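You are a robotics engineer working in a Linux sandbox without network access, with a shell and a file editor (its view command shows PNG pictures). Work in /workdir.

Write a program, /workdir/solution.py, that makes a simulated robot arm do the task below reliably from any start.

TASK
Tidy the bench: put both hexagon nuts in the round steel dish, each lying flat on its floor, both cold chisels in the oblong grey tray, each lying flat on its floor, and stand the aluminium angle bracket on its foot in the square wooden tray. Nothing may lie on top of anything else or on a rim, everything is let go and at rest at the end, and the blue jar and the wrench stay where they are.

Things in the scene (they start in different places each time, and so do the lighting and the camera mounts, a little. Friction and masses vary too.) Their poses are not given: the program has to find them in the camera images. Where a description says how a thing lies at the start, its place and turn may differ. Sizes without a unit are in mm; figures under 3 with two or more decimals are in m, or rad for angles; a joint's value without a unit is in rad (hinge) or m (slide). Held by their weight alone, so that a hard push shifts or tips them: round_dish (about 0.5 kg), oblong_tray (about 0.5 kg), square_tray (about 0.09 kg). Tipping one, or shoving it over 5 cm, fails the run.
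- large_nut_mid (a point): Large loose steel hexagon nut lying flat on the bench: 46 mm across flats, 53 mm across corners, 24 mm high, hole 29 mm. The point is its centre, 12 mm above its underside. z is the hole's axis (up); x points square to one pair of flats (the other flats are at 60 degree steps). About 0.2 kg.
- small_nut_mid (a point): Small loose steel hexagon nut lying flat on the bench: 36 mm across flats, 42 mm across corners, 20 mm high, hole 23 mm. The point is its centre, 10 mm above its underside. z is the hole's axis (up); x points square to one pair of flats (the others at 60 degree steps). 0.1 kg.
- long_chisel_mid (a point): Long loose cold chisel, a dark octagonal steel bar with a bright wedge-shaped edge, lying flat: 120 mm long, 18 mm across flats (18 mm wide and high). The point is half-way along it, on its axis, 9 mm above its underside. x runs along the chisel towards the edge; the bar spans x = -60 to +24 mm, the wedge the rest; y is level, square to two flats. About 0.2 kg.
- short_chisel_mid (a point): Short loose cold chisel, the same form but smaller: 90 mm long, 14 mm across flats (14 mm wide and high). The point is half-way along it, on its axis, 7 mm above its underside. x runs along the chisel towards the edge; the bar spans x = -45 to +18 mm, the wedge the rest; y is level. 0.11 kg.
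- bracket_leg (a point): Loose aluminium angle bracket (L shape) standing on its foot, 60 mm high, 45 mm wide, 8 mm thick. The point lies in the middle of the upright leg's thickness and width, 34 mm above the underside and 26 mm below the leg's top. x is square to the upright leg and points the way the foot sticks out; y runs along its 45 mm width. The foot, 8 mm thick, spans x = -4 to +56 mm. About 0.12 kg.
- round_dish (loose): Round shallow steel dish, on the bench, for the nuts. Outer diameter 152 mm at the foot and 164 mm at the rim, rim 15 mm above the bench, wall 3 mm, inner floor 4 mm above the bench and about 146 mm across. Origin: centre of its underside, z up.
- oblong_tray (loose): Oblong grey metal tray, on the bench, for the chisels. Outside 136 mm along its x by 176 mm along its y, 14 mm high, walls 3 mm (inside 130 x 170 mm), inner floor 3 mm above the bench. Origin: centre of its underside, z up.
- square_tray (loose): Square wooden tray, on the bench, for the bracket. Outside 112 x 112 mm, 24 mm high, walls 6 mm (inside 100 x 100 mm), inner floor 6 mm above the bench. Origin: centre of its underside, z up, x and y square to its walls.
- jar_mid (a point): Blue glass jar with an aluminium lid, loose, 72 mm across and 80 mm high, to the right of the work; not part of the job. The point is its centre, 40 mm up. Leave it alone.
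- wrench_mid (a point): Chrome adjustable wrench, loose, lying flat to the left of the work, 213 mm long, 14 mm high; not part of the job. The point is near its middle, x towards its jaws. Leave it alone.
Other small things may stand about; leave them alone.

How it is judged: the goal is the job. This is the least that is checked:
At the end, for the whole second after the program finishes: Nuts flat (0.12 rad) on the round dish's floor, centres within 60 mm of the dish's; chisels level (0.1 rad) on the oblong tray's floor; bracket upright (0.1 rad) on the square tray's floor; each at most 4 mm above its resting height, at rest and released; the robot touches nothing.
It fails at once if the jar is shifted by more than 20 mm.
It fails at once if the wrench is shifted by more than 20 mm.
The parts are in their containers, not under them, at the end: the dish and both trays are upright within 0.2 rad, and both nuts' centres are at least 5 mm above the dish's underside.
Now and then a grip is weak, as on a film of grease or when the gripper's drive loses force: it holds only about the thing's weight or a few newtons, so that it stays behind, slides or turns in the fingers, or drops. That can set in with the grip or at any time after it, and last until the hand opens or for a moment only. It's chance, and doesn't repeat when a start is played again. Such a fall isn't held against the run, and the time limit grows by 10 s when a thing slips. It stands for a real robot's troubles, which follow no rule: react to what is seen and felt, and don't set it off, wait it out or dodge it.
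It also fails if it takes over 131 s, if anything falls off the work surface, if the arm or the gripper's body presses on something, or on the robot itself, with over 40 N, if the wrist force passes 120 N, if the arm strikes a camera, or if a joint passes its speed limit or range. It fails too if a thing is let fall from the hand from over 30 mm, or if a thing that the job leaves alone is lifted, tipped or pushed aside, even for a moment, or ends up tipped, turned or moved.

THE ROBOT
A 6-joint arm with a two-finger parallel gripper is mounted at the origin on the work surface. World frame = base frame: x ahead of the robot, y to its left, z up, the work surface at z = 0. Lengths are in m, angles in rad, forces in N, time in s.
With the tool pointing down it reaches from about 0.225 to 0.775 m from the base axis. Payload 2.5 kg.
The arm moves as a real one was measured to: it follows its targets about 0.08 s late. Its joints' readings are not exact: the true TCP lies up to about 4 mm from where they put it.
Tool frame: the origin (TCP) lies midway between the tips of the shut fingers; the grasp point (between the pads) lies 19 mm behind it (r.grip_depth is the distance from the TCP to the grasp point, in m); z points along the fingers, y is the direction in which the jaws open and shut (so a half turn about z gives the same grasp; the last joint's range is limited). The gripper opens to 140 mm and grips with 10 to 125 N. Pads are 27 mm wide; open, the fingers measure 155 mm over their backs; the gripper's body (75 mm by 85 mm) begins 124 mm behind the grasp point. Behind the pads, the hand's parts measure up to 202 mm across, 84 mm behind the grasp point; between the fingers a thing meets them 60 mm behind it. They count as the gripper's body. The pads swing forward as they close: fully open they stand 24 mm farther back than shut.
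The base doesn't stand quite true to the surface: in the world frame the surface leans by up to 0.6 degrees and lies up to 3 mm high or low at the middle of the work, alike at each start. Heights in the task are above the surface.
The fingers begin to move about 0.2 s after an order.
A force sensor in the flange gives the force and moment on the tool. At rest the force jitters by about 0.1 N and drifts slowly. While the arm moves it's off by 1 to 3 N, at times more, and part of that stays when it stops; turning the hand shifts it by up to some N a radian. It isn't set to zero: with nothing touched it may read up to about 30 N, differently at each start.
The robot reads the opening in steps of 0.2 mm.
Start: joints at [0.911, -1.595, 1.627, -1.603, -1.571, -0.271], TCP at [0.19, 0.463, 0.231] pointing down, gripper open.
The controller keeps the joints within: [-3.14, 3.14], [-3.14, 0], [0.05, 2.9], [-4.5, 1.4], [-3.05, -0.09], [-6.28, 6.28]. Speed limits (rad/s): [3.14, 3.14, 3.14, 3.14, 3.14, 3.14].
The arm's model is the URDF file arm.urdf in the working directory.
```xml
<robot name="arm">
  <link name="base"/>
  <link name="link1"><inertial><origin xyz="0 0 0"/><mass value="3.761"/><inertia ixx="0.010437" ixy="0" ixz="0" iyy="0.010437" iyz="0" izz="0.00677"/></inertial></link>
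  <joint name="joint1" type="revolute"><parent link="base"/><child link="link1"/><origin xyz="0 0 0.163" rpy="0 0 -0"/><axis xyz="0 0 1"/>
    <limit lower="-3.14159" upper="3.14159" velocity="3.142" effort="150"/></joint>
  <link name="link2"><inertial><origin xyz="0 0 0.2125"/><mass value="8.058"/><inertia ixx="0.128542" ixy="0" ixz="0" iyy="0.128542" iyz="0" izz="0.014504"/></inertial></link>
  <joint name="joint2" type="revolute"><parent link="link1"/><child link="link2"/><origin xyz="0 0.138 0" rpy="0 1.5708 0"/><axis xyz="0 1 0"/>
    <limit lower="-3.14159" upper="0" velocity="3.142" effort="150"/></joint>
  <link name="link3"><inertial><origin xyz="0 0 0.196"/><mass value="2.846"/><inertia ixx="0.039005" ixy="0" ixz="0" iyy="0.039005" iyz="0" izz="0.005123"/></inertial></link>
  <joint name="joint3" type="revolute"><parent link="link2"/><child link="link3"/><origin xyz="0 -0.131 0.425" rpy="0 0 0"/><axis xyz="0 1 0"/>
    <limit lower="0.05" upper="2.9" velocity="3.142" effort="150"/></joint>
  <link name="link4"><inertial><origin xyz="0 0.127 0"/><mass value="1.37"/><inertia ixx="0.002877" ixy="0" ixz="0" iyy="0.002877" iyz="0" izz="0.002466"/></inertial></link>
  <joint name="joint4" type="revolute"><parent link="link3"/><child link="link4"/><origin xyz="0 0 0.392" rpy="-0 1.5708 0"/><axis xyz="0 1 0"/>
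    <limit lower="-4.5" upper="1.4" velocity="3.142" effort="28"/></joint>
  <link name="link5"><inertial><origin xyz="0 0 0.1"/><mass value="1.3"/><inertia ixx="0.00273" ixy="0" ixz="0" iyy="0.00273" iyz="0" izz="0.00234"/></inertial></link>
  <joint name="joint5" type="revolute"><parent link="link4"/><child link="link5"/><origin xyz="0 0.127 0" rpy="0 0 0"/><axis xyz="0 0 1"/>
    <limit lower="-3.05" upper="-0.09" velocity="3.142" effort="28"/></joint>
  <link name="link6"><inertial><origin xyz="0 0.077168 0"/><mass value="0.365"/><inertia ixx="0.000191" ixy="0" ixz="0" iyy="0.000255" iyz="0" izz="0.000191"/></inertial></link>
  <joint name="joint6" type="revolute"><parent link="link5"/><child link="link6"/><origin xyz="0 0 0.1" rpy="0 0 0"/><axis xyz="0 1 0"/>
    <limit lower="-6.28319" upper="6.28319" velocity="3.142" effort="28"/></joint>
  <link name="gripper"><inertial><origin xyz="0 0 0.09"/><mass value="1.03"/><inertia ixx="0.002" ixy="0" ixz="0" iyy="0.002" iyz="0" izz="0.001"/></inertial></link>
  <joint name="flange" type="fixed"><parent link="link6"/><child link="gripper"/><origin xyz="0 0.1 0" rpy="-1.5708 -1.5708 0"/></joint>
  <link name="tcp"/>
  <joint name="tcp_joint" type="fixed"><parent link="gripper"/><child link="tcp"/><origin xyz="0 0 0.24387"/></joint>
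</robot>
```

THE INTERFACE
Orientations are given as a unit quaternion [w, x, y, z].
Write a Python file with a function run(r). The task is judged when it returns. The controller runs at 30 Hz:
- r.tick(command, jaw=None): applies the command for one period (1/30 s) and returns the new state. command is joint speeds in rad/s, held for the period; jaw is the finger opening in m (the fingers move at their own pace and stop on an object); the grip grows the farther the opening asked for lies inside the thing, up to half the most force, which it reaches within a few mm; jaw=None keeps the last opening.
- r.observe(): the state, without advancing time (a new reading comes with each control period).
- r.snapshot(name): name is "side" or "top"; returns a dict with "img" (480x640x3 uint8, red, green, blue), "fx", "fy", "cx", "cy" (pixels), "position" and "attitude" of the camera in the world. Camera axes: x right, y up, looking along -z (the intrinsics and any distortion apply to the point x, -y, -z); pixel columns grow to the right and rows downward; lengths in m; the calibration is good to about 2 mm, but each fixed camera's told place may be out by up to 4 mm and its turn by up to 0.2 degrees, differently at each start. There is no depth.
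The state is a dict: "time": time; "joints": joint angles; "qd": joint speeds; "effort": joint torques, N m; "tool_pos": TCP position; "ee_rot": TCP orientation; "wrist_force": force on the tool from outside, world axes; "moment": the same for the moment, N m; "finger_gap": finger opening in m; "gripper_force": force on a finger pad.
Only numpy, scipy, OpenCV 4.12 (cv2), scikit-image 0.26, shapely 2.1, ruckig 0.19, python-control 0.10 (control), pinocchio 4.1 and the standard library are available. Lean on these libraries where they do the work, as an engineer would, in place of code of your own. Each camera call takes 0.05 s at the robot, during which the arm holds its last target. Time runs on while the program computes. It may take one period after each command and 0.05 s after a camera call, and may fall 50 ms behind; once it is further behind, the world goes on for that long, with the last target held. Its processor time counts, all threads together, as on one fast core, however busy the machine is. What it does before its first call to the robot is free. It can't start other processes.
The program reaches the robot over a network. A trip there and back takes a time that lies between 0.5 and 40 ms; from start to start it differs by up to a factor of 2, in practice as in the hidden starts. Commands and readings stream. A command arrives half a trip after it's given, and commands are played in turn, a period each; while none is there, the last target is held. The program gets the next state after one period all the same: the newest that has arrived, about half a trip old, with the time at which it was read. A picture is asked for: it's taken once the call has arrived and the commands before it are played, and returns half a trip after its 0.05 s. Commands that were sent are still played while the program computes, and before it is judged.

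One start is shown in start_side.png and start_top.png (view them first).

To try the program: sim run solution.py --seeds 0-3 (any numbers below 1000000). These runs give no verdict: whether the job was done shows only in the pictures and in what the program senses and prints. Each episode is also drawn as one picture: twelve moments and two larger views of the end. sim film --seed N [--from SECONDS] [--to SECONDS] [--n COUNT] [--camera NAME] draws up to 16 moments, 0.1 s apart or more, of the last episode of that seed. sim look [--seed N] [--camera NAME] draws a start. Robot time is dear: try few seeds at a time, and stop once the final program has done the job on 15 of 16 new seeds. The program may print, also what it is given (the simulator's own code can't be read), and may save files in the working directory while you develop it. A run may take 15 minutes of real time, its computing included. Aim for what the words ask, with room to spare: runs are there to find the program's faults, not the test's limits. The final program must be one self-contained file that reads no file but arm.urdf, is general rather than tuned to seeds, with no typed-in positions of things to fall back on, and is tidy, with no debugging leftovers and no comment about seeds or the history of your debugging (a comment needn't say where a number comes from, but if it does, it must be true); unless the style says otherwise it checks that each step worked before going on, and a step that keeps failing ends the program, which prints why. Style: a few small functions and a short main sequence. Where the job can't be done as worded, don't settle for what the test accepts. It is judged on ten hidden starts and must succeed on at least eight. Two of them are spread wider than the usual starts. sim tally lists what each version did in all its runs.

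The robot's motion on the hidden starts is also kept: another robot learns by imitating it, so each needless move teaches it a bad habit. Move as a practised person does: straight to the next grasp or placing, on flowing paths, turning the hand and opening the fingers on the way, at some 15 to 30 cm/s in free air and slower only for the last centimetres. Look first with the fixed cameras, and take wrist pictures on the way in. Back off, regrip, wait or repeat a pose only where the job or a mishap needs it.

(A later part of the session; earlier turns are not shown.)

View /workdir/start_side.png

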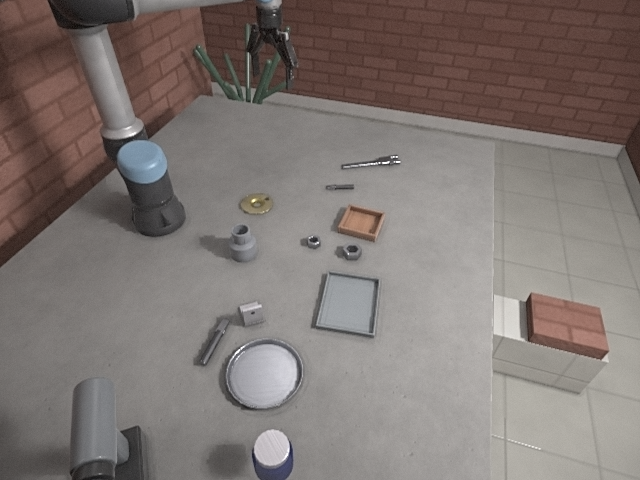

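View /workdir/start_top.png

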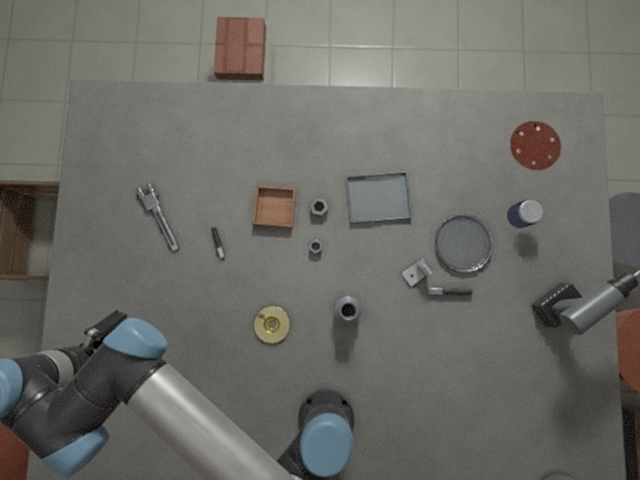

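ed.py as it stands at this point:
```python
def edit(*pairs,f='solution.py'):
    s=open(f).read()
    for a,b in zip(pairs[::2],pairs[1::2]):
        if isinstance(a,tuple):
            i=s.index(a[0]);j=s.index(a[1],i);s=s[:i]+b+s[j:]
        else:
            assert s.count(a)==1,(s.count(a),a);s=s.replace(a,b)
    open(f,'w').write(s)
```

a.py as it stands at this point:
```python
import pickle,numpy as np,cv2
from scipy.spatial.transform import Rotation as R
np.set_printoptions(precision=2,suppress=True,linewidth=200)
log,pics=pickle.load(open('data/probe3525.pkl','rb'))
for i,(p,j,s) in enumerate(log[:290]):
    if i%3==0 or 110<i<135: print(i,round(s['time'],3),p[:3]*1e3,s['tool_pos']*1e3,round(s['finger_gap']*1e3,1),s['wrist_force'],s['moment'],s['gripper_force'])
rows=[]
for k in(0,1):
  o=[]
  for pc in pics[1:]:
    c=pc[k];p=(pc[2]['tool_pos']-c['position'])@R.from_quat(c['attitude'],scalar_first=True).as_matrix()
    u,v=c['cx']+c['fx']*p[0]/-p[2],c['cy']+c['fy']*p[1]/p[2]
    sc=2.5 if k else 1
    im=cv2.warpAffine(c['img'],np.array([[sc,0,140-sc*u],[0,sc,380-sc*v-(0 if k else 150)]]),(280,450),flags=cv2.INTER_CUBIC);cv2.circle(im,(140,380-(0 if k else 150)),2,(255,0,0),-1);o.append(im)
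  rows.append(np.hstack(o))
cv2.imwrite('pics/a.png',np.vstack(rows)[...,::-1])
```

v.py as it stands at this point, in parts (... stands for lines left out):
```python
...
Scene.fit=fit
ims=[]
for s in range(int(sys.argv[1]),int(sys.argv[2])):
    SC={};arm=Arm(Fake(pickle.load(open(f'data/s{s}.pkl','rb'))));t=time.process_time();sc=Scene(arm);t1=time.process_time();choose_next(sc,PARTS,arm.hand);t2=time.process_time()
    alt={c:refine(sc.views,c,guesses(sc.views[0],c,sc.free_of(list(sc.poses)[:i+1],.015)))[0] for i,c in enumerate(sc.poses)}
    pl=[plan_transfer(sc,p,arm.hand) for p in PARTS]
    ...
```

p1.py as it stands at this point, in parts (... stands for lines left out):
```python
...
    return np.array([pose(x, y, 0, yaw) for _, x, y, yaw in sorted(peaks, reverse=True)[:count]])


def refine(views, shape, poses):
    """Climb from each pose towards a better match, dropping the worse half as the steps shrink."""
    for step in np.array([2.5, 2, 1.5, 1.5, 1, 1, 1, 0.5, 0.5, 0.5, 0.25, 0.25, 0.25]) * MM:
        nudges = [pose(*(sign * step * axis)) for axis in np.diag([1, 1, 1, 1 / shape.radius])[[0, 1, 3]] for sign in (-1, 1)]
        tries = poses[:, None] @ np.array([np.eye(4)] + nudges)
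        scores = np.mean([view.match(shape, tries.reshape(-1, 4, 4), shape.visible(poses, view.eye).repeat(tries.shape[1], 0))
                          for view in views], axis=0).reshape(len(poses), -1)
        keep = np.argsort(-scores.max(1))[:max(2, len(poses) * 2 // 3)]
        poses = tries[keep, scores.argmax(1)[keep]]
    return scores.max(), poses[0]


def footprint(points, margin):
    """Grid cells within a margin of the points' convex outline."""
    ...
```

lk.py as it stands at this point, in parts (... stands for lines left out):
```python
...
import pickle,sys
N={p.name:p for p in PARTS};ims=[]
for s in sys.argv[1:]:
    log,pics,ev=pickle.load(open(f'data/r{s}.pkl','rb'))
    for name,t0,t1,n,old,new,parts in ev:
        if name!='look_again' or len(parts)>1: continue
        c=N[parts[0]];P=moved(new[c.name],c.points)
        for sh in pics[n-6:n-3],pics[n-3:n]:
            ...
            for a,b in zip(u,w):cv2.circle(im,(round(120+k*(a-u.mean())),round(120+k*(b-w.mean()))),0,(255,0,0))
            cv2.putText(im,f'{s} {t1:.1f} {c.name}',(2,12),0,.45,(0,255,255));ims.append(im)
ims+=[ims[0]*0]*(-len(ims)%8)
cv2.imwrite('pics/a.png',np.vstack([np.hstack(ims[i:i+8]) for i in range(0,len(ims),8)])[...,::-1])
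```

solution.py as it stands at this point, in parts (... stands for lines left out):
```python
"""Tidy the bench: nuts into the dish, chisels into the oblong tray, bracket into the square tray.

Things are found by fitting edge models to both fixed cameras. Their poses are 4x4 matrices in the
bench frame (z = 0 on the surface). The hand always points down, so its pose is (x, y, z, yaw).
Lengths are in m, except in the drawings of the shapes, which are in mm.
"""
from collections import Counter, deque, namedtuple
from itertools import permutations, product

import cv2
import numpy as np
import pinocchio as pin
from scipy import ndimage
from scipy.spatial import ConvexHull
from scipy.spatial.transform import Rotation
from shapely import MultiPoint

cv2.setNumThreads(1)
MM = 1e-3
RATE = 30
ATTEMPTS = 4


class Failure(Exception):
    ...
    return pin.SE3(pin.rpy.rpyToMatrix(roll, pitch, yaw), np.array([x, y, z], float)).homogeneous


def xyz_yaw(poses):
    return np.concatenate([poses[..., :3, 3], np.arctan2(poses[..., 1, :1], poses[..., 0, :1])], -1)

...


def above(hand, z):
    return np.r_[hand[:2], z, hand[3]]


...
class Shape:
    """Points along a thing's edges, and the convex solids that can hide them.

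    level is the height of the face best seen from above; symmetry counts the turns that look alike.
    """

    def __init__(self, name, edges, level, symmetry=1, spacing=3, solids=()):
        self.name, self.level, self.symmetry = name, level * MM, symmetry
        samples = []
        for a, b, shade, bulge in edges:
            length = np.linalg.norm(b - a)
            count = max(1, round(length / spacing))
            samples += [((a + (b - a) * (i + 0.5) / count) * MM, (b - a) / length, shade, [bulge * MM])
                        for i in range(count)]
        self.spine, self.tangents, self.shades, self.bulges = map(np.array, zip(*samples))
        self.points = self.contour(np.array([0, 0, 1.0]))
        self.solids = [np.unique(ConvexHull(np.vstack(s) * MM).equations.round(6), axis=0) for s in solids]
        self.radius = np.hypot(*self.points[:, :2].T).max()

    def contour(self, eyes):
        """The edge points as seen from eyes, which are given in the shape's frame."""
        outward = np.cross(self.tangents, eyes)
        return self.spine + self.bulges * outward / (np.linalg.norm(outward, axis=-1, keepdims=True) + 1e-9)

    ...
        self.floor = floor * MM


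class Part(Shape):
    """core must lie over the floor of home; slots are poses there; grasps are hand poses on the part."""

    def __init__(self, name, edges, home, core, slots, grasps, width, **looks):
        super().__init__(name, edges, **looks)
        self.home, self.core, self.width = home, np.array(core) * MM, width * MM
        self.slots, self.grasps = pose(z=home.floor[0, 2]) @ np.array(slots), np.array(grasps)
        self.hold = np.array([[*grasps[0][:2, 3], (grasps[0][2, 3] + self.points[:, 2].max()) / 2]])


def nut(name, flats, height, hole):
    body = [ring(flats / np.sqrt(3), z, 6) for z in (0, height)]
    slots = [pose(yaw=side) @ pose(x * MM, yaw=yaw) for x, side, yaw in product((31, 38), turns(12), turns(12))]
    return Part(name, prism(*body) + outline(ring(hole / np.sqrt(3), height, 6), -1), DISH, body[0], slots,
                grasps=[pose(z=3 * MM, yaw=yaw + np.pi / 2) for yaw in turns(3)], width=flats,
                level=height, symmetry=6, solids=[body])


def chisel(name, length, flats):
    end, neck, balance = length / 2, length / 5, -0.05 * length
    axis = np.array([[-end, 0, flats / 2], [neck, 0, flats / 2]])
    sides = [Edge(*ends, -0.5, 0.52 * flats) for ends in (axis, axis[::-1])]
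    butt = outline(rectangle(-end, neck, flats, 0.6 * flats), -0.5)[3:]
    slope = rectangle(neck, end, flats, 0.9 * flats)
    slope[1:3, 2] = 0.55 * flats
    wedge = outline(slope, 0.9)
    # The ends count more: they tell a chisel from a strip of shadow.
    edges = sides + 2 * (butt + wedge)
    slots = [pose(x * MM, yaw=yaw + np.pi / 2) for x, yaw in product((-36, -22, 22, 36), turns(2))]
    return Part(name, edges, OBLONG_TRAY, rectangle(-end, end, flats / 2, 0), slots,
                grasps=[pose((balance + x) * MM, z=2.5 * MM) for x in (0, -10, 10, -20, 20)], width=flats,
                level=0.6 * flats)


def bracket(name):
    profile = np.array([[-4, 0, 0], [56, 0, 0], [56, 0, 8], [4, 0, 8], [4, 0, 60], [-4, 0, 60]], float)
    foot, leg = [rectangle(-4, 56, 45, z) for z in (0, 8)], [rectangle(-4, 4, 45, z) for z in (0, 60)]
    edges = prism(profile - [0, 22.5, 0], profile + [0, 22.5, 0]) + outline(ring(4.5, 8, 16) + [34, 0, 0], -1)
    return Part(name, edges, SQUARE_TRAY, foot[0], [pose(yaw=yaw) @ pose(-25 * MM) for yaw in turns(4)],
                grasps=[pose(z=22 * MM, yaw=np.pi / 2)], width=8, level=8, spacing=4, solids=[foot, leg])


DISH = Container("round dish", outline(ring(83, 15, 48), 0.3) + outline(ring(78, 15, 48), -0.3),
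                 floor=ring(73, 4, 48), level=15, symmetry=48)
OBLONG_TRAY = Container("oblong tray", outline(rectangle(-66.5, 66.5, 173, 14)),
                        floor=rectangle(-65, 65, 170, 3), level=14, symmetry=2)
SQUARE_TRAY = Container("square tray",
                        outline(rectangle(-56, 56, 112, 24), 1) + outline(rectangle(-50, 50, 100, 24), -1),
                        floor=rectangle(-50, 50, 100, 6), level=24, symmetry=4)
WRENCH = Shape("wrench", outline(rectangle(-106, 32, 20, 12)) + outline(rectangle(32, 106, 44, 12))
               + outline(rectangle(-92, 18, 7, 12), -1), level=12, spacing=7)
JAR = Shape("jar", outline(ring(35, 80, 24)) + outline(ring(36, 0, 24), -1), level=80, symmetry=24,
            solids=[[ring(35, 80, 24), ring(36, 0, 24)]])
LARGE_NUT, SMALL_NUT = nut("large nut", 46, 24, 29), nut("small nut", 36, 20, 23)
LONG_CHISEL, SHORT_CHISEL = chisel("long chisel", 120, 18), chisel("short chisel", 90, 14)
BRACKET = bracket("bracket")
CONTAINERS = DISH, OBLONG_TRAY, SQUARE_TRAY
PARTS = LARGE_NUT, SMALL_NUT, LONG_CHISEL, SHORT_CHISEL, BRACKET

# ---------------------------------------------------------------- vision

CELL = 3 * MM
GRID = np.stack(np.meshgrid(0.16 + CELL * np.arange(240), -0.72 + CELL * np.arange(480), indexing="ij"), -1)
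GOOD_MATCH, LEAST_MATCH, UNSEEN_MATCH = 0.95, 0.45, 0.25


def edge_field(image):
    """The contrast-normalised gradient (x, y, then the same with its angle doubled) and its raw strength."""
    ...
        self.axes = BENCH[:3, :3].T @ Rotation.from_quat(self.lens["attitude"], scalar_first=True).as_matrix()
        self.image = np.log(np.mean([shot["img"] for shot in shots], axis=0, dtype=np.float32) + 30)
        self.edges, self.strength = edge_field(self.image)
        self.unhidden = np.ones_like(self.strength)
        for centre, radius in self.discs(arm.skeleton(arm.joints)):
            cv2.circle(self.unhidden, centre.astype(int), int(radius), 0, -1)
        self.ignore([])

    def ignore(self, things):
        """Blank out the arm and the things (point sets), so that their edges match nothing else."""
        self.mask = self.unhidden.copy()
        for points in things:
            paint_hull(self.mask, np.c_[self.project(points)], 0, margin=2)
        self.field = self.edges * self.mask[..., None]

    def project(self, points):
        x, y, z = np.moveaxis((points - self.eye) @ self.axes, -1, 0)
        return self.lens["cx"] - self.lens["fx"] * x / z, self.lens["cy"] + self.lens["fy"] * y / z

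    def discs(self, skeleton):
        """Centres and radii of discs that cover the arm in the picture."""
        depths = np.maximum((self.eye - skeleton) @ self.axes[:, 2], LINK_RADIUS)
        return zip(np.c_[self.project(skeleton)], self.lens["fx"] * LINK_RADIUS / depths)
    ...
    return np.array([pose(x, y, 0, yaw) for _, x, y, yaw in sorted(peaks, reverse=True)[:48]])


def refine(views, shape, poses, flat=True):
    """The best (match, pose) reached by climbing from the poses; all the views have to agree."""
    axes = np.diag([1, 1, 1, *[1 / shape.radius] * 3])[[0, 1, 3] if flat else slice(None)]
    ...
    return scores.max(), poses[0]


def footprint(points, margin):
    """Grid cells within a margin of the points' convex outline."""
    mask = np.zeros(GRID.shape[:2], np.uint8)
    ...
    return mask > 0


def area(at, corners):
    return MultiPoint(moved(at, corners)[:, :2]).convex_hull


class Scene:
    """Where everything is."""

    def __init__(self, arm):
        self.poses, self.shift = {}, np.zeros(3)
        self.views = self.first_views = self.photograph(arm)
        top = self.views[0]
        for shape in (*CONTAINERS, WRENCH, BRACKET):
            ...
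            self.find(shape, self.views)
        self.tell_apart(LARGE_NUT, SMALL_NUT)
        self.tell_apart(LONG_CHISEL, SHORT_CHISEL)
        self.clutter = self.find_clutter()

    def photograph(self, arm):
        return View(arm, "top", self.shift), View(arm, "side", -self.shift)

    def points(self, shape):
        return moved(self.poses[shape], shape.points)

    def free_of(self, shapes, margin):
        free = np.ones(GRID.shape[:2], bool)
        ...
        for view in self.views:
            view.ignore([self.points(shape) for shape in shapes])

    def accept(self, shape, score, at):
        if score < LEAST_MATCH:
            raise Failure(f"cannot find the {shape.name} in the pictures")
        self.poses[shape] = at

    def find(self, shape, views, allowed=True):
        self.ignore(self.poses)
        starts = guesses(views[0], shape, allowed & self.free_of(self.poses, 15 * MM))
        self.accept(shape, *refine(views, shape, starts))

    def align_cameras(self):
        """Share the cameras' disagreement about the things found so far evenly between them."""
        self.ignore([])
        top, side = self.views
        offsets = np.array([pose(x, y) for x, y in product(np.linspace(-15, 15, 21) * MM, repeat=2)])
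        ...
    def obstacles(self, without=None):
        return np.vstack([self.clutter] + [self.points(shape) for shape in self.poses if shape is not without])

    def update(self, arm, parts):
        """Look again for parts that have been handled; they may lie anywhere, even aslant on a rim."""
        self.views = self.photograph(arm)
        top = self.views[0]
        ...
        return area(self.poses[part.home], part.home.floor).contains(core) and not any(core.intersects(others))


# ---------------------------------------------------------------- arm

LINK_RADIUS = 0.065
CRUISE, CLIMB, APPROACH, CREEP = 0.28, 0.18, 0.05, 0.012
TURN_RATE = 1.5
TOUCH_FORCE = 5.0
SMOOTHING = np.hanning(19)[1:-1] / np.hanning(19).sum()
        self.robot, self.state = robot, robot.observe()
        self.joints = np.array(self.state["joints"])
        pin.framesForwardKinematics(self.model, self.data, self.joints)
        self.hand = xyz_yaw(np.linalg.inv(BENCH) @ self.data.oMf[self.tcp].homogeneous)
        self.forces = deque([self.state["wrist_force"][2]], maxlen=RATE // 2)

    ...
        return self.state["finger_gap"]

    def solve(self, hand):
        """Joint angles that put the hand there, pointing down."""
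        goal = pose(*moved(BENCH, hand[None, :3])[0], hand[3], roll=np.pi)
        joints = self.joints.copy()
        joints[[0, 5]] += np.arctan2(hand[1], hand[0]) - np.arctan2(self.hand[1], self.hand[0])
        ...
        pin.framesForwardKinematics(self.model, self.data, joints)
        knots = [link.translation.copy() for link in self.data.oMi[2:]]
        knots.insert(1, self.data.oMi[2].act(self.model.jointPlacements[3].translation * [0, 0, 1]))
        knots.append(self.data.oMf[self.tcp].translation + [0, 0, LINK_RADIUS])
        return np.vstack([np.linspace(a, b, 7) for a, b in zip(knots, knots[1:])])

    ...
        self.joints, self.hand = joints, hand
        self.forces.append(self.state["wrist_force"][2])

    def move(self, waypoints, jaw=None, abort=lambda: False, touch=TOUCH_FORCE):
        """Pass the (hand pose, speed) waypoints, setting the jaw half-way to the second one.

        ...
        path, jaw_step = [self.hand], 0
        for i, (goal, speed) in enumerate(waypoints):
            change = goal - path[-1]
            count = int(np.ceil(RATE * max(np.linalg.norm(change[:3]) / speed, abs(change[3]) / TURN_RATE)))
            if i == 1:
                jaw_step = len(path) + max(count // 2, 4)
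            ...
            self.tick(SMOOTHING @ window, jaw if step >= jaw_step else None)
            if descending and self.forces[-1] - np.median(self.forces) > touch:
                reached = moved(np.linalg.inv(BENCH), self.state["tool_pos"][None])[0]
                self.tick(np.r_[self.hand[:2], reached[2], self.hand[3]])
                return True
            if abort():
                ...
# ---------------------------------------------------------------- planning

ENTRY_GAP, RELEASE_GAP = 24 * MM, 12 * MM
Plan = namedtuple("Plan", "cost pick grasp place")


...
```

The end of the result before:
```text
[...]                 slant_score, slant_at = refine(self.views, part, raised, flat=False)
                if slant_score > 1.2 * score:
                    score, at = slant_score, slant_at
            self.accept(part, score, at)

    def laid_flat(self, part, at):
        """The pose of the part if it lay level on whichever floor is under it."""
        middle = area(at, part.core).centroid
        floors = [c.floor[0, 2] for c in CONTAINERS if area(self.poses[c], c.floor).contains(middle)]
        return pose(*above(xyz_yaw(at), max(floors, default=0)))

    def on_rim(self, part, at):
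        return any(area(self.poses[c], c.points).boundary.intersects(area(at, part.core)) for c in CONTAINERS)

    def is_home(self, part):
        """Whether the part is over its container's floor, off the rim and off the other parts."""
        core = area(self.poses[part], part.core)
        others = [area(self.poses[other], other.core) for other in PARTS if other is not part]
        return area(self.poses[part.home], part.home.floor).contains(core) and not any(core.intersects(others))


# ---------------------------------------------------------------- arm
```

```bash
cd /workdir; python3 - <<'E'
from ed import edit
edit(("bench frame (z = 0","from collections"),'''bench frame (z = 0 on the surface). The hand's pose is (x, y, z, yaw, pitch) of its fingertips: it
points down, and pitches about the jaws' direction only to right a part that has tipped over.
Lengths are in m, except in the drawings of the shapes, which are in mm.
"""
''',
"from scipy import ndimage\n","import shapely\nfrom scipy import ndimage\nfrom scipy.optimize import linprog\n","from shapely import MultiPoint\n","",
("def xyz_yaw","def moved"),'''def as_hand(poses):
    yaw, pitch = np.arctan2(-poses[..., 0, 1], poses[..., 1, 1]), np.arctan2(-poses[..., 2, 0], poses[..., 2, 2])
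    return np.concatenate([poses[..., :3, 3], np.stack([yaw, pitch], -1)], -1)


''',"np.r_[hand[:2], z, hand[3]]","np.r_[hand[:2], z, hand[3:]]",
"symmetry counts the turns that look alike.\n","symmetry counts the yaws that look alike;\n    turn is applied to the whole drawing.\n",
"spacing=3, solids=()):","spacing=3, solids=(), turn=pose()):",
("        for a, b, shade, bulge","        self.spine"),'''        for start, end, shade, bulge in edges:
            a, b = moved(turn, np.array([start, end]) * MM)
            length = np.linalg.norm(b - a)
            count = max(1, round(length / (spacing * MM)))
            samples += [(a + (b - a) * (i + 0.5) / count, (b - a) / length, shade, [bulge * MM]) for i in range(count)]
''',
"        self.solids = [np.unique(ConvexHull(np.vstack(s) * MM).equations.round(6), axis=0) for s in solids]","        hulls = (ConvexHull(moved(turn, np.vstack(solid) * MM)) for solid in solids)\n        self.solids = [np.unique(hull.equations.round(6), axis=0) for hull in hulls]",
("class Part(","DISH = "),'''class Part(Shape):
    """A part in one posture. slots are its poses for release in home; grasps are hand poses on it."""

    def __init__(self, name, edges, home, slots, grasps, width, tipped=False, **looks):
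        super().__init__(name, edges, **looks)
        self.home, self.width, self.tipped = home, width * MM, tipped
        self.slots, self.grasps = pose(z=home.floor[0, 2]) @ np.array(slots), np.array(grasps)
        if tipped:
            self.slots = self.slots @ self.nearly_upright(np.linalg.inv(looks["turn"]))

    def nearly_upright(self, upright):
        """A pose on one edge, from which the part settles upright when it is let go."""
        leaning = upright @ self.grasps[0] @ pose(pitch=RIGHTING_PITCH - np.pi / 2) @ np.linalg.inv(self.grasps[0])
        edge = self.points[[moved(leaning, self.points)[:, 2].argmin()]]
        return pose(*(moved(upright, edge) - moved(leaning, edge))[0]) @ leaning


def nut(name, flats, height, hole):
    """Its postures: lying flat, and standing on a side."""
    corners = 2 * flats / np.sqrt(3)
    body = [ring(corners / 2, z, 6) for z in (0, height)]
    bore = [ring(hole / np.sqrt(3), z, 6) for z in (0, height)]
    slots = [pose(yaw=side) @ pose(x * MM, yaw=yaw) for x, side, yaw in product((31, 38), turns(12), turns(12))]
    posture = partial(Part, name, prism(*body) + outline(bore[0][::-1], -1) + outline(bore[1], -1), DISH, slots,
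                      solids=[body])
    on_side = pose(-height / 2 * MM, z=flats / 2 * MM, pitch=np.pi / 2)
    return [posture([pose(z=3 * MM, yaw=yaw + np.pi / 2) for yaw in turns(3)], flats, level=height, symmetry=6),
            posture([pose(z=(flats / 2 - 6) * MM, yaw=yaw) for yaw in (np.pi,)], corners, tipped=True,
                    turn=on_side, level=0.8 * flats, symmetry=2)]


def chisel(name, length, flats):
    """Its postures: lying on each of the flats that look different."""
    end, neck, balance = length / 2, length / 5, -0.05 * length
    axis = np.array([[-end, 0, flats / 2], [neck, 0, flats / 2]])
    sides = [Edge(*ends, -0.5, 0.52 * flats) for ends in (axis, axis[::-1])]
    butt = outline(rectangle(-end, neck, flats, 0.6 * flats), -0.5)[3:]
    face = rectangle(neck, end, flats, 0.4 * flats)
    face[1:3, 2] = 0.05 * flats
    flank = rectangle(neck, end, 0.8 * flats, flats / 2)
    flank[1:3, 1] /= 4
    wedges = [moved(pose(roll=roll), face) for roll in (0, np.pi / 4, -np.pi / 4)] + [flank]
    slots = [pose(x * MM, yaw=yaw + np.pi / 2) for x, yaw in product((-36, -22, 22, 36), turns(2))]
    grasps = [pose((balance + x) * MM, z=2.5 * MM) for x in (0, -10, 10, -20)]
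    # The ends count double: they tell a chisel from a strip of shadow.
    return [Part(name, sides + 2 * (butt + outline(wedge + [0, 0, flats / 2], 0.9)), OBLONG_TRAY, slots, grasps,
                 flats, level=0.6 * flats) for wedge in wedges]


def bracket(name):
    """Its postures: on its foot, on either side, and on the back of its leg."""
    profile = np.array([[-4, 0, 0], [56, 0, 0], [56, 0, 8], [4, 0, 8], [4, 0, 60], [-4, 0, 60]], float)
    foot, leg = [rectangle(-4, 56, 45, z) for z in (0, 8)], [rectangle(-4, 4, 45, z) for z in (0, 60)]
    edges = prism(profile - [0, 22.5, 0], profile + [0, 22.5, 0])
    # Only the bolt holes, measured in the pictures, tell the foot from the leg.
    for x, z, facing in (35.5, 8, 0), (35.5, 0, np.pi), (4, 47, np.pi / 2), (-4, 47, -np.pi / 2):
        edges += 2 * outline(moved(pose(x, 0, z, pitch=facing), ring(4.5, 0, 8)), -1)
    posture = partial(Part, name, edges, SQUARE_TRAY, [pose(yaw=yaw) @ pose(-25 * MM) for yaw in turns(4)],
                      spacing=4, solids=[foot, leg])
    return [posture([pose(z=22 * MM, yaw=np.pi / 2)], 8, level=8),
            *(posture([pose(0, -side * 38 * MM, 22 * MM, side * np.pi / 2)], 8, tipped=True, level=45,
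                      turn=pose(z=22.5 * MM, roll=side * np.pi / 2)) for side in (1, -1)),
            posture([pose(-10 * MM, z=22 * MM)], 45, tipped=True, level=8, turn=pose(z=4 * MM, pitch=-np.pi / 2))]


'''.replace("[pose(z=(flats / 2 - 6) * MM, yaw=yaw) for yaw in (np.pi,)]","[pose(z=(flats / 2 - 6) * MM, yaw=np.pi)]"),
"from itertools","from functools import partial\nfrom itertools",
"ATTEMPTS = 4\n","ATTEMPTS = 5\nRIGHTING_PITCH = np.radians(60)\n",
("LARGE_NUT, SMALL_NUT = ","# ---------------------------------------------------------------- vision"),'''CONTAINERS = DISH, OBLONG_TRAY, SQUARE_TRAY
POSTURES = {postures[0].name: postures for postures in (
    nut("large nut", 46, 24, 29), nut("small nut", 36, 20, 23),
    chisel("long chisel", 120, 18), chisel("short chisel", 90, 14), bracket("bracket"))}
LARGE_NUT, SMALL_NUT, LONG_CHISEL, SHORT_CHISEL, BRACKET = (postures[0] for postures in POSTURES.values())

''',
"GOOD_MATCH, LEAST_MATCH, UNSEEN_MATCH = 0.95, 0.45, 0.25","LEAST_MATCH, UNSEEN_MATCH = 0.5, 0.25",
("    def ignore(self, things)","    def project"),'''    def ignore(self, things):
        """Blank out the arm and the things (point sets), so that their edges match nothing else."""
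        self.mask = self.usable.copy()
        for points in things:
            paint_hull(self.mask, np.c_[self.project(points)], 0, margin=2)
        self.field = self.edges * self.mask[..., None]

    def discount(self, background):
        """Blank out for good the edges that an earlier field from this camera also holds."""
        shared, whole = (np.einsum("...c,...c", self.edges, field) for field in (background, self.edges))
        self.usable *= 1 - np.clip(shared / (whole + 0.2), 0, 1)

''',"self.unhidden = np","self.usable = np","cv2.circle(self.unhidden","cv2.circle(self.usable",
"def area(at, corners):\n    return MultiPoint(moved(at, corners)[:, :2]).convex_hull","def area(at, points):\n    return shapely.multipoints(moved(at, points)[:, :2]).convex_hull",
'"""Where everything is."""','"""Where everything is. poses holds each part under the posture that it is in."""',
"self.views = self.first_views = self","self.views = self",
"        self.clutter = self.find_clutter()\n",'''        self.clutter = self.find_clutter()
        self.ignore(self.parts.values())
        self.backgrounds = [view.field for view in self.views]

    @property
    def parts(self):
        return {shape.name: shape for shape in self.poses if isinstance(shape, Part)}
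''',
("    def accept(","    def align_cameras"),'''    def find(self, shape, views, allowed=True):
        self.ignore(self.poses)
        starts = guesses(views[0], shape, allowed & self.free_of(self.poses, 15 * MM))
        score, self.poses[shape] = refine(views, shape, starts)
        if score < LEAST_MATCH:
            raise Failure(f"cannot find the {shape.name} in the pictures")

''',
("    def update(","# ---------------------------------------------------------------- arm"),'''    def refresh(self, arm):
        """Take new pictures, and follow any container that has been nudged."""
        self.views = self.photograph(arm)
        for container in CONTAINERS:
            if not self.views[0].hidden_share(self.points(container), arm.skeleton(arm.joints)):
                self.poses[container] = refine(self.views, container, self.poses[container][None])[1]
        for view, background in zip(self.views, self.backgrounds):
            view.discount(background)

    def find_again(self, part, postures, reach):
        """Search within reach of where the part was last known; returns whether it was found."""
        known = [WRENCH, JAR] + [other for other in self.parts.values() if other is not part]
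        allowed = footprint(self.poses[part][None, :3, 3], reach) & self.free_of(known, 0)
        self.ignore(known)
        fits = []
        for posture in postures:
            level = [pose(z=self.floor_at(at[:2, 3])) @ at for at in guesses(self.views[0], posture, allowed)]
            starts = level + [self.propped(posture, at, known) for at in level[::3]]
            fits.append((*refine(self.views, posture, np.array(starts)), posture))
        score, at, posture = max(fits, key=lambda fit: fit[0])
        if score >= LEAST_MATCH:
            del self.poses[part]
            self.poses[posture] = at
        return score >= LEAST_MATCH

    def floor_at(self, xy):
        return sum(c.floor[0, 2] * shapely.contains_xy(area(self.poses[c], c.floor), *xy.T) for c in CONTAINERS)

    def propped(self, part, at, others):
        """The level pose, raised and tilted onto the lowest plane over the rims and things beneath it."""
        base = area(at, part.points)
        corners, middle = shapely.get_coordinates(base), shapely.get_coordinates(base.centroid)[0]
        props = np.vstack([self.points(shape) for shape in (*CONTAINERS, *others)])
        props = props[shapely.contains_xy(base, props[:, :2])]
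        if not len(props):
            return at
        props = np.vstack([props, np.c_[corners, self.floor_at(corners)]])
        rows = np.c_[props[:, :2] - middle, np.ones(len(props))]
        *slope, z = linprog([0, 0, 1], -rows, -props[:, 2], bounds=(-0.6, 0.6)).x
        along, across = np.arctan(slope @ at[:2, :2])
        return pose(*at[:2, 3], z + slope @ (at[:2, 3] - middle), as_hand(at)[3], -along, across)

    def is_home(self, name):
        """Whether the part lies the right way up on its container's floor, off the rim and the other parts."""
        part = self.parts[name]
        at, floor = self.poses[part], part.home.floor
        core = area(at, part.points).buffer(-2 * MM)
        others = [area(self.poses[other], other.points) for other in self.parts.values() if other is not part]
        return (not part.tipped and at[2, 2] > np.cos(0.08) and at[2, 3] < floor[0, 2] + 4 * MM
                and area(self.poses[part.home], floor).contains(core) and not any(core.intersects(others)))


''',
"TURN_RATE = 1.5","TURN_RATES = np.array([1.5, 0.7])",
"self.hand = xyz_yaw(np.linalg.inv(BENCH) @ self.data.oMf[self.tcp].homogeneous)","self.hand = as_hand(np.linalg.inv(BENCH) @ self.data.oMf[self.tcp].homogeneous @ pose(roll=np.pi))",
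"that put the hand there, pointing down.","that put the hand there.",
"goal = pose(*moved(BENCH, hand[None, :3])[0], hand[3], roll=np.pi)","goal = BENCH @ pose(*hand, roll=np.pi)",
".translation + [0, 0, LINK_RADIUS])",".act(np.array([0, 0, -LINK_RADIUS])))",
"abs(change[3]) / TURN_RATE)","*abs(change[3:]) / TURN_RATES)",
", touch=TOUCH_FORCE):","):","> touch:","> TOUCH_FORCE:",
"np.r_[self.hand[:2], reached[2], self.hand[3]]","above(self.hand, reached[2])",
('Plan = namedtuple','def run('),'''Plan = namedtuple("Plan", "part grasp pick place pick_cost slot_crowding")


def hand_boxes(opening, pitch=0.0, load=None):
    """The hand, and the points it holds, as boxes (x, y, half x, half y, underside) about the fingertips."""
    fingers, knuckles = opening + 0.018, opening / 2 + 0.132
    slabs = [(0.014, fingers, 0, 0.02), (0.014, fingers, 0.02, 0.04), (0.014, fingers, 0.04, 0.06),
             (0.019, opening + 0.07, 0.06, 0.1), (0.019, knuckles, 0.1, 0.14), (0.045, knuckles, 0.14, 0.25)]
    pieces = [np.vstack([rectangle(-half, half, width, z) for z in ends]) for half, width, *ends in slabs]
    pieces = [moved(pose(pitch=pitch), piece) for piece in pieces + ([] if load is None else [load])]
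    low, high = np.array([piece.min(0) for piece in pieces]), np.array([piece.max(0) for piece in pieces])
    return np.c_[(low + high)[:, :2] / 2, (high - low)[:, :2] / 2, low[:, 2]]


def gaps_to(obstacles, hands, boxes):
    """Level distances (hand, box, obstacle), and the hand heights (box, obstacle) that just pass over."""
    extent = np.hypot(*(abs(boxes[:, :2]) + boxes[:, 2:4]).T).max() + 20 * MM
    low, high = hands[:, :2].min(0) - extent, hands[:, :2].max(0) + extent
    near = obstacles[np.all((obstacles[:, :2] > low) & (obstacles[:, :2] < high), axis=1)]
    local = ((near[:, :2] - hands[:, None, :2]) @ [1, 1j] * np.exp(-1j * hands[:, 3:4]))[:, None]
    x, y, half_x, half_y, underside = boxes.T[..., None]
    return np.maximum(abs(local.real - x) - half_x, abs(local.imag - y) - half_y), near[:, 2] - underside


def crowding(obstacles, hands, boxes):
    """For each hand pose: 0 with room to spare, 1 when it would graze something, more when it would hit."""
    distances, heights = gaps_to(obstacles, hands, boxes)
    room = distances.min((1, 2), initial=14 * MM, where=heights + MM > hands[:, 2, None, None])
    return (1 - room / (14 * MM)) ** 3


def crossing(obstacles, start, goal, boxes):
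    """Waypoints up from start and over whatever is in the way to above goal."""
    distances, heights = gaps_to(obstacles, np.linspace(start, goal, 40), boxes)
    z = max(heights[distances.min(0) < 12 * MM].max(initial=0) + 25 * MM, goal[2])
    return [(above(start, max(z, start[2])), CLIMB), (above(goal, z), CRUISE)]


def nearest_turn(hands, yaw, period):
    """Rewrite the hands' yaws as the nearest equivalent that the last joint allows; returns a small cost."""
    hands[:, 3] = yaw + (hands[:, 3] - yaw + period / 2) % period - period / 2
    hands[:, 3] -= period * np.sign(hands[:, 3]) * (abs(hands[:, 3]) > 4.5)
    return 0.02 * abs(hands[:, 3] - yaw)


def plan_pick(scene, part, hand):
    """The roomiest grasp that needs little turning: (grasp, hand pose, cost)."""
    top = part.points[:, 2].max()
    grasps = np.vstack([pose(z=lift * MM) @ part.grasps for lift in (0, 4, 8, 14)])
    grasps = grasps[grasps[:, 2, 3] < 0.72 * top]
    # A part that lies aslant is aimed at by the spot that comes between the pads.
    depth = (top - grasps[0, 2, 3]) / 2
    picks = as_hand(pose(z=-depth) @ scene.poses[part] @ grasps @ pose(z=depth)) * [1, 1, 1, 1, 0]
    yaws = picks[:, 3].copy()
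    costs = nearest_turn(picks, hand[3], np.pi) + abs(grasps - grasps[0])[:, :3, 3] @ [15, 15, 80]
    costs += crowding(scene.obstacles(without=part), picks, hand_boxes(part.width + ENTRY_GAP))
    best = costs.argmin()
    return grasps[best] @ pose(yaw=picks[best, 3] - yaws[best]), picks[best], costs[best]


def plan_transfer(scene, part, hand):
    """The pick, and a roomy slot near the middle of the container that needs little turning."""
    grasp, pick, pick_cost = plan_pick(scene, part, hand)
    places = as_hand(scene.poses[part.home] @ part.slots @ grasp)
    costs = nearest_turn(places, pick[3], 2 * np.pi) + 0.2 * np.hypot(*(places - pick)[:, :2].T)
    costs += 3 * np.hypot(*part.slots[:, :2, 3].T)
    x, y, _, yaw, pitch = places.T
    # The arm has most room for a pitched hand when it leans sideways, towards the middle of the work.
    costs += np.sign(y) * np.sin(pitch) * np.sin(yaw - np.arctan2(y, x))
    boxes = hand_boxes(part.width + RELEASE_GAP, pitch[0], moved(np.linalg.inv(grasp), part.points))
    crowded = crowding(scene.obstacles(without=part), places, boxes)
    best = np.argmin(costs + crowded)
    return Plan(part, grasp, pick, places[best], pick_cost, crowded[best])


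def choose_next(scene, names, hand):
    """The plan that starts the shortest round; hemmed-in parts wait for their neighbours to go."""
    def cost(order):
        starts = [hand] + [plan.place for plan in order]
        return order[0].pick_cost + sum(np.hypot(*(plan.pick - start)[:2]) for plan, start in zip(order, starts))

    return min(permutations(plan_transfer(scene, scene.parts[name], hand) for name in names), key=cost)[0]


# ---------------------------------------------------------------- steps

def squeeze(part):
    """The opening to ask for to grip the part firmly."""
    return max(0, part.width - 12 * MM)


def pick_up(arm, scene, plan):
    """Reach for the part and close on it; returns whether the gap fits it, allowing for the fingers' flex."""
    part = plan.part
    opening = part.width + ENTRY_GAP
    entry = above(plan.pick, scene.points(part)[:, 2].max() + 10 * MM)
    way = crossing(scene.obstacles(), arm.hand, entry, hand_boxes(max(opening, arm.gap)))
    if arm.move(way + [(entry, CLIMB), (plan.pick, APPROACH)], jaw=opening):
        if arm.hand[2] > entry[2] - 14 * MM:
            return False
        arm.move([(above(arm.hand, arm.hand[2] + 2 * MM), APPROACH)])
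    arm.set_jaw(squeeze(part))
    if part.width - 7 * MM < arm.gap < 1.16 * part.width and holds(arm, part):
        return True
    arm.set_jaw(opening)
    return False


def holds(arm, part):
    return arm.gap > squeeze(part) + 2 * MM


def set_down(arm, scene, plan):
    """Carry the part to its slot, lower it until it touches and let go; returns whether it met the floor."""
    part, floor, in_hand = plan.part, plan.place[2], np.linalg.inv(plan.grasp)

    def lost():
        if holds(arm, part):
            scene.poses[part] = pose(*arm.hand) @ in_hand
        return not holds(arm, part)

    entry, near, deepest = (above(plan.place, z) for z in (floor + 25 * MM, floor + 4 * MM, 0))
    boxes = np.vstack([hand_boxes(part.width, pitch, moved(in_hand, part.points)) for pitch in (0, plan.place[4])])
    way = crossing(scene.obstacles(without=part), arm.hand, entry, boxes)
    touched = arm.move(way + [(entry, CLIMB), (near, APPROACH), (deepest, CREEP)], abort=lost)
    if lost():
        return False
    arm.set_jaw(max(arm.gap, part.width) + RELEASE_GAP)
    return touched and abs(arm.hand[2] - floor) < 3 * MM


def look_at(arm, scene, parts, margin):
    """Take the arm just out of the cameras' way, and photograph the parts and a margin round them."""
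    wanted = np.vstack([ring(share * (part.radius + margin), 0, 12) + [*scene.poses[part][:2, 3], 0]
                        for part, share in product(parts, (0.4, 1))])
    stands = np.array([[reach * np.cos(bearing), reach * np.sin(bearing), 0.15, arm.hand[3], 0]
                       for reach, bearing in product((0.28, 0.36, 0.46, 0.56), np.linspace(-0.8, 1.2, 11))])
    boxes = hand_boxes(arm.gap, arm.hand[4])
    hidden = [[view.hidden_share(wanted, skeleton) for view in scene.views]
              for skeleton in (arm.skeleton(arm.solve(stand)) for stand in stands)]
    costs = np.hypot(*(stands - arm.hand)[:, :2].T) + np.dot(hidden, [10, 5])
    stand = stands[np.argmin(costs + crowding(scene.clutter, stands, boxes))]
    rise, (over, speed) = crossing(scene.obstacles(), arm.hand, above(stand, 0), boxes)
    arm.move([rise, (np.maximum(over, stand), speed)])
    scene.refresh(arm)


def search(arm, scene, part):
    """Find a part after a mishap, in whatever posture: nearby, or failing that farther afield."""
    for reach in (0.12, 0.3):
        look_at(arm, scene, [part], 0.6 * reach)
        if scene.find_again(part, POSTURES[part.name], reach):
            return
    raise Failure(f"the {part.name} is lost")


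def put_away(arm, scene, plan, to_do):
    """One try at a part; returns whether it is home and leaves room for what is still to come."""
    part = plan.part
    if pick_up(arm, scene, plan) and set_down(arm, scene, plan) and not part.tipped:
        return True
    print(f"Not sure where the {part.name} has ended up; looking for it.")
    search(arm, scene, part)
    mates = [scene.parts[name] for name in to_do if name != part.name and scene.parts[name].home is part.home]
    return scene.is_home(part.name) and all(plan_transfer(scene, p, arm.hand).slot_crowding < 0.3 for p in mates)


def inspect(arm, scene):
    """The names of the parts that the cameras do not show in their places."""
    look_at(arm, scene, scene.parts.values(), 30 * MM)
    for part in scene.parts.values():
        if not scene.find_again(part, [part], 20 * MM):
            search(arm, scene, part)
    return [name for name in POSTURES if not scene.is_home(name)]


def tidy(arm):
    scene, to_do, tries = Scene(arm), list(POSTURES), Counter()
    while to_do:
        plan = choose_next(scene, to_do, arm.hand)
        name = plan.part.name
        tries[name] += 1
        if tries[name] > ATTEMPTS:
            raise Failure(f"the {name} is not in the {plan.part.home.name} after {ATTEMPTS} tries")
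        if put_away(arm, scene, plan, to_do):
            to_do.remove(name)
        if not to_do:
            to_do = inspect(arm, scene)


''')
edit("choose_next(sc,PARTS,","PARTS=list(sc.parts.values());choose_next(sc,POSTURES,",("def fit(","ims=[]"),"","SC={};","SC={};",f='v.py')
E
cat > tail.py <<'E'

import pickle
_run=run
class Spy:
    def __init__(s,r): s.r=r;s.log=[];s.pics=[];s.ev=[];s.hook=None;s.buf=[]
    def observe(s): return s.r.observe()
    def snapshot(s,n):
        c=s.r.snapshot(n);s.buf.append(c['img'])
        if len(s.buf)==3: s.pics.append((n,dict(c,img=np.mean(s.buf,0,dtype='f').round().astype('u1')),s.r.observe()));s.buf=[]
        return c
    def tick(s,c,j=None):
        if s.hook: j=s.hook(j)
        st=s.r.tick(c,j);s.log.append((c,j,st));return st
def wrap(name):
    f=globals()[name]
    def g(arm,scene,plan):
        n=len(SPY.log);o=f(arm,scene,plan);L=[l[2] for l in SPY.log[n:-9]]
        weak=name=='set_down' and min(s['gripper_force'] for s in L or [arm.state])<30
        if VERB or not o or weak or plan.pick_cost>.3: print('%.1f %s %s %s gap %.1f dz %.1f cost %.2f %.2f'%(arm.state['time'],name,plan.part.name,o,arm.gap*1e3,(arm.hand[2]-(plan.pick if name=='pick_up' else plan.place)[2])*1e3,plan.pick_cost,plan.slot_crowding),'WEAK'*int(weak))
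        return o
    globals()[name]=g
for n in('pick_up','set_down'):wrap(n)
_rf=refine;_fa=Scene.find_again;SC=[]
def refine(*a):
    o=_rf(*a);SC.append(o[0]);return o
def fa(sc,part,postures,reach):
    SC.clear();old={k.name:(v.copy(),POSTURES[k.name].index(k) if k.name in POSTURES else 0) for k,v in sc.poses.items()};o=_fa(sc,part,postures,reach);p=sc.parts[part.name];i=POSTURES[p.name].index(p);t=SPY.pics[-1][2]['time']
    SPY.ev.append((t,len(SPY.pics),old,p.name,i,sc.poses[p],reach))
    d=np.round((sc.poses[p]-old[p.name][0])[:2,3]*1e3).astype(int)
    if reach<.05 and o: print(p.name,d,'%.2f'%SC[0],'' if sc.is_home(p.name) else 'OUT',end='; ')
    else: print('%.1f find'%t,p.name,o,i,np.round(SC,2),d,'z%.0f tilt%.2f'%(sc.poses[p][2,3]*1e3,np.arccos(min(1,sc.poses[p][2,2]))),'home' if sc.is_home(p.name) else 'OUT')
    return o
Scene.find_again=fa
VERB=0
def run(r):
    global SPY
    s=SPY=Spy(r)
    try:_run(s)
    finally:
        n='data/'+'t%d.pkl'%(s.pics[0][1]['position'][0]*1e9);pickle.dump((s.log,s.pics,s.ev),open(n,'wb'));print(n)
E
python3 - <<'E'
from ed import edit
edit(("def refine(","def footprint"),'''def refine(views, shape, poses):
    """The best (match, pose) reached by sliding and turning the poses; all the views have to agree."""
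    for step in np.repeat([2.5, 2, 1.5, 1, 0.5, 0.25], 2) * MM:
        nudges = [pose()] + [nudge for s in (-step, step) for nudge in (pose(s), pose(y=s), pose(yaw=s / shape.radius))]
        tries = poses[:, None] @ np.array(nudges)
        scores = np.prod([view.match(shape, tries).clip(0.02) for view in views], 0) ** (1 / len(views))
        keep = np.argsort(-scores.max(1))[:max(2, int(0.7 * len(poses)))]
        poses = tries[keep, scores.argmax(1)[keep]]
    return scores.max(), poses[0]


''')
E
cat > lk.py <<'E'
from solution import *
import pickle,sys
def crop(L,P,txt):
    p=(moved(BENCH,P)-L['position'])@Rotation.from_quat(L['attitude'],scalar_first=True).as_matrix()
    u,w=L['cx']-L['fx']*p[:,0]/p[:,2],L['cy']+L['fy']*p[:,1]/p[:,2];k=3.2
    im=cv2.warpAffine(np.clip(L['img']*1.2,0,255).astype('u1'),np.array([[k,0,120-k*u.mean()],[0,k,120-k*w.mean()]]),(240,240),flags=cv2.INTER_CUBIC)
    for a,b in zip(u,w):cv2.circle(im,(round(120+k*(a-u.mean())),round(120+k*(b-w.mean()))),0,(255,0,0))
    cv2.putText(im,txt,(2,12),0,.45,(0,255,255));return im
def sheet(ims):
    ims=ims+[ims[0]*0]*(-len(ims)%8);cv2.imwrite('pics/a.png',np.vstack([np.hstack(ims[i:i+8]) for i in range(0,len(ims),8)])[...,::-1])
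if __name__=='__main__':
  ims=[]
  for s in sys.argv[1:]:
    log,pics,ev=pickle.load(open(f'data/r{s}.pkl','rb'))
    for t,n,old,name,i,at,reach in ev:
        if reach>.05: ims+=[crop(p[1],moved(at,POSTURES[name][i].points),f'{s} {t:.1f} {name} {i}') for p in pics[n-2:n]]
  sheet(ims)
E
for s in 5 6 7; do cp data/r$s.pkl data/old$s.pkl; done
cat > re_.py <<'E'
import solution as S
from lk import *
import time
SC=[];_rf=S.refine
def rf(*a):
    o=_rf(*a);SC.append(o[0]);return o
S.refine=rf
class F:
    def __init__(s,p):s.p=list(p);s.st=p[0][2]
    def observe(s):return s.st
    def snapshot(s,n):return s.p.pop(0)[1]
ims=[]
for s in 5,6,7:
    log,pics,ev=pickle.load(open(f'data/old{s}.pkl','rb'));sc=Scene(Arm(F(pics[:6])));K=list(sc.poses)
    for name,t0,t1,n,old,new,parts in ev:
        if name!='look_again' or len(parts)>1 or t1>60 and s==7:continue
        sc.poses={k:old[k.name] for k in K};arm=Arm(F(pics[n-6:n]));t=time.process_time();sc.refresh(arm);SC.clear();o=sc.find_again(sc.parts[parts[0]],POSTURES[parts[0]],.17);p=sc.parts[parts[0]];i=POSTURES[p.name].index(p)
        pl=plan_transfer(sc,p,arm.hand)
        print(s,round(t1,1),p.name,o,i,np.round(SC,2),'z%.0f tilt%.2f'%(sc.poses[p][2,3]*1e3,np.arccos(min(1,sc.poses[p][2,2]))),sc.is_home(p.name),'%.1fs'%(time.process_time()-t),pl.pick[2:].round(3),pl.place[2:].round(3),round(pl.pick_cost,2),round(pl.slot_crowding,2))
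        ims+=[crop(q[1],sc.points(p),f'{s} {t1:.1f} {p.name} {i}') for q in (pics[n-6],pics[n-1])]
sheet(ims)
E
OMP_NUM_THREADS=1 python3 re_.py
```

View /workdir/pics/a.png

```text
5 8.0 short chisel True 0 [1.16 1.05 0.89 1.03] z0 tilt0.00 False 1.4s [ 2.000e-03  2.144e+00 -0.000e+00] [ 0.006  1.455 -0.   ] 0.03 0.0
5 14.5 small nut True 1 [0.3  0.67] z4 tilt0.00 False 0.6s [ 0.016  2.066 -0.   ] [ 0.019  4.216 -1.047] 0.01 0.0
6 8.7 bracket True 2 [0.59 0.88 0.94 0.59] z6 tilt0.00 False 2.4s [ 0.028  0.171 -0.   ] [ 0.05   1.78  -1.047] 0.0 1.64
6 16.0 small nut True 0 [1.13 0.45] z0 tilt0.00 False 0.5s [ 0.003  1.559 -0.   ] [ 0.007  1.58  -0.   ] 0.2 0.0
6 21.3 large nut True 0 [1.14 0.54] z0 tilt0.00 False 0.7s [ 0.003  0.152 -0.   ] [ 0.007 -0.045 -0.   ] 0.0 0.0
6 38.9 long chisel True 2 [0.92 0.72 1.15 0.84] z11 tilt0.21 False 1.7s [ 0.017 -1.635  0.   ] [ 0.006 -1.619 -0.   ] 0.15 0.0
6 45.3 short chisel True 0 [0.91 0.75 0.83 0.71] z0 tilt0.00 False 1.3s [ 0.002 -1.218 -0.   ] [ 0.006 -1.619 -0.   ] 0.73 0.0
6 64.2 long chisel True 2 [0.5  0.54 0.57 0.51] z25 tilt0.55 False 1.9s [ 0.026 -1.315  0.   ] [ 0.006 -1.616 -0.   ] 1.09 0.0
6 72.1 long chisel True 2 [0.69 0.71 1.06 0.67] z3 tilt0.00 True 2.0s [ 0.006 -1.478 -0.   ] [ 0.006 -1.616 -0.   ] 0.06 0.0
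7 9.4 short chisel True 0 [0.83 0.65 0.7  0.64] z10 tilt0.15 False 1.6s [ 0.016  1.41  -0.   ] [ 0.01   1.645 -0.   ] 0.32 0.0
7 16.0 long chisel True 0 [1.39 1.   0.88 1.05] z0 tilt0.00 False 1.9s [ 0.002  1.585 -0.   ] [ 0.006  1.633 -0.   ] 0.0 0.0
7 25.7 short chisel True 1 [0.49 0.5  0.5  0.5 ] z3 tilt0.00 True 1.5s [ 0.014  1.648 -0.   ] [ 0.014  1.633 -0.   ] 2.64 0.0
7 31.8 large nut True 0 [0.85 0.39] z13 tilt0.39 False 0.6s [0.018 1.968 0.   ] [ 0.011  2.125 -0.   ] 0.33 0.0
7 39.5 bracket True 1 [0.43 0.71 0.71 0.44] z6 tilt0.00 False 2.3s [ 0.028  1.463 -0.   ] [ 0.05   1.436 -1.047] 0.0 1.64
7 47.3 small nut True 0 [1.12 0.47] z4 tilt0.00 True 0.5s [ 0.007 -0.223 -0.   ] [ 0.007 -0.46  -0.   ] 0.77 0.0
7 53.2 large nut True 0 [1.3  0.47] z4 tilt0.00 True 0.6s [ 0.007  0.61  -0.   ] [ 0.007  0.587 -0.   ] 0.02 0.0
```

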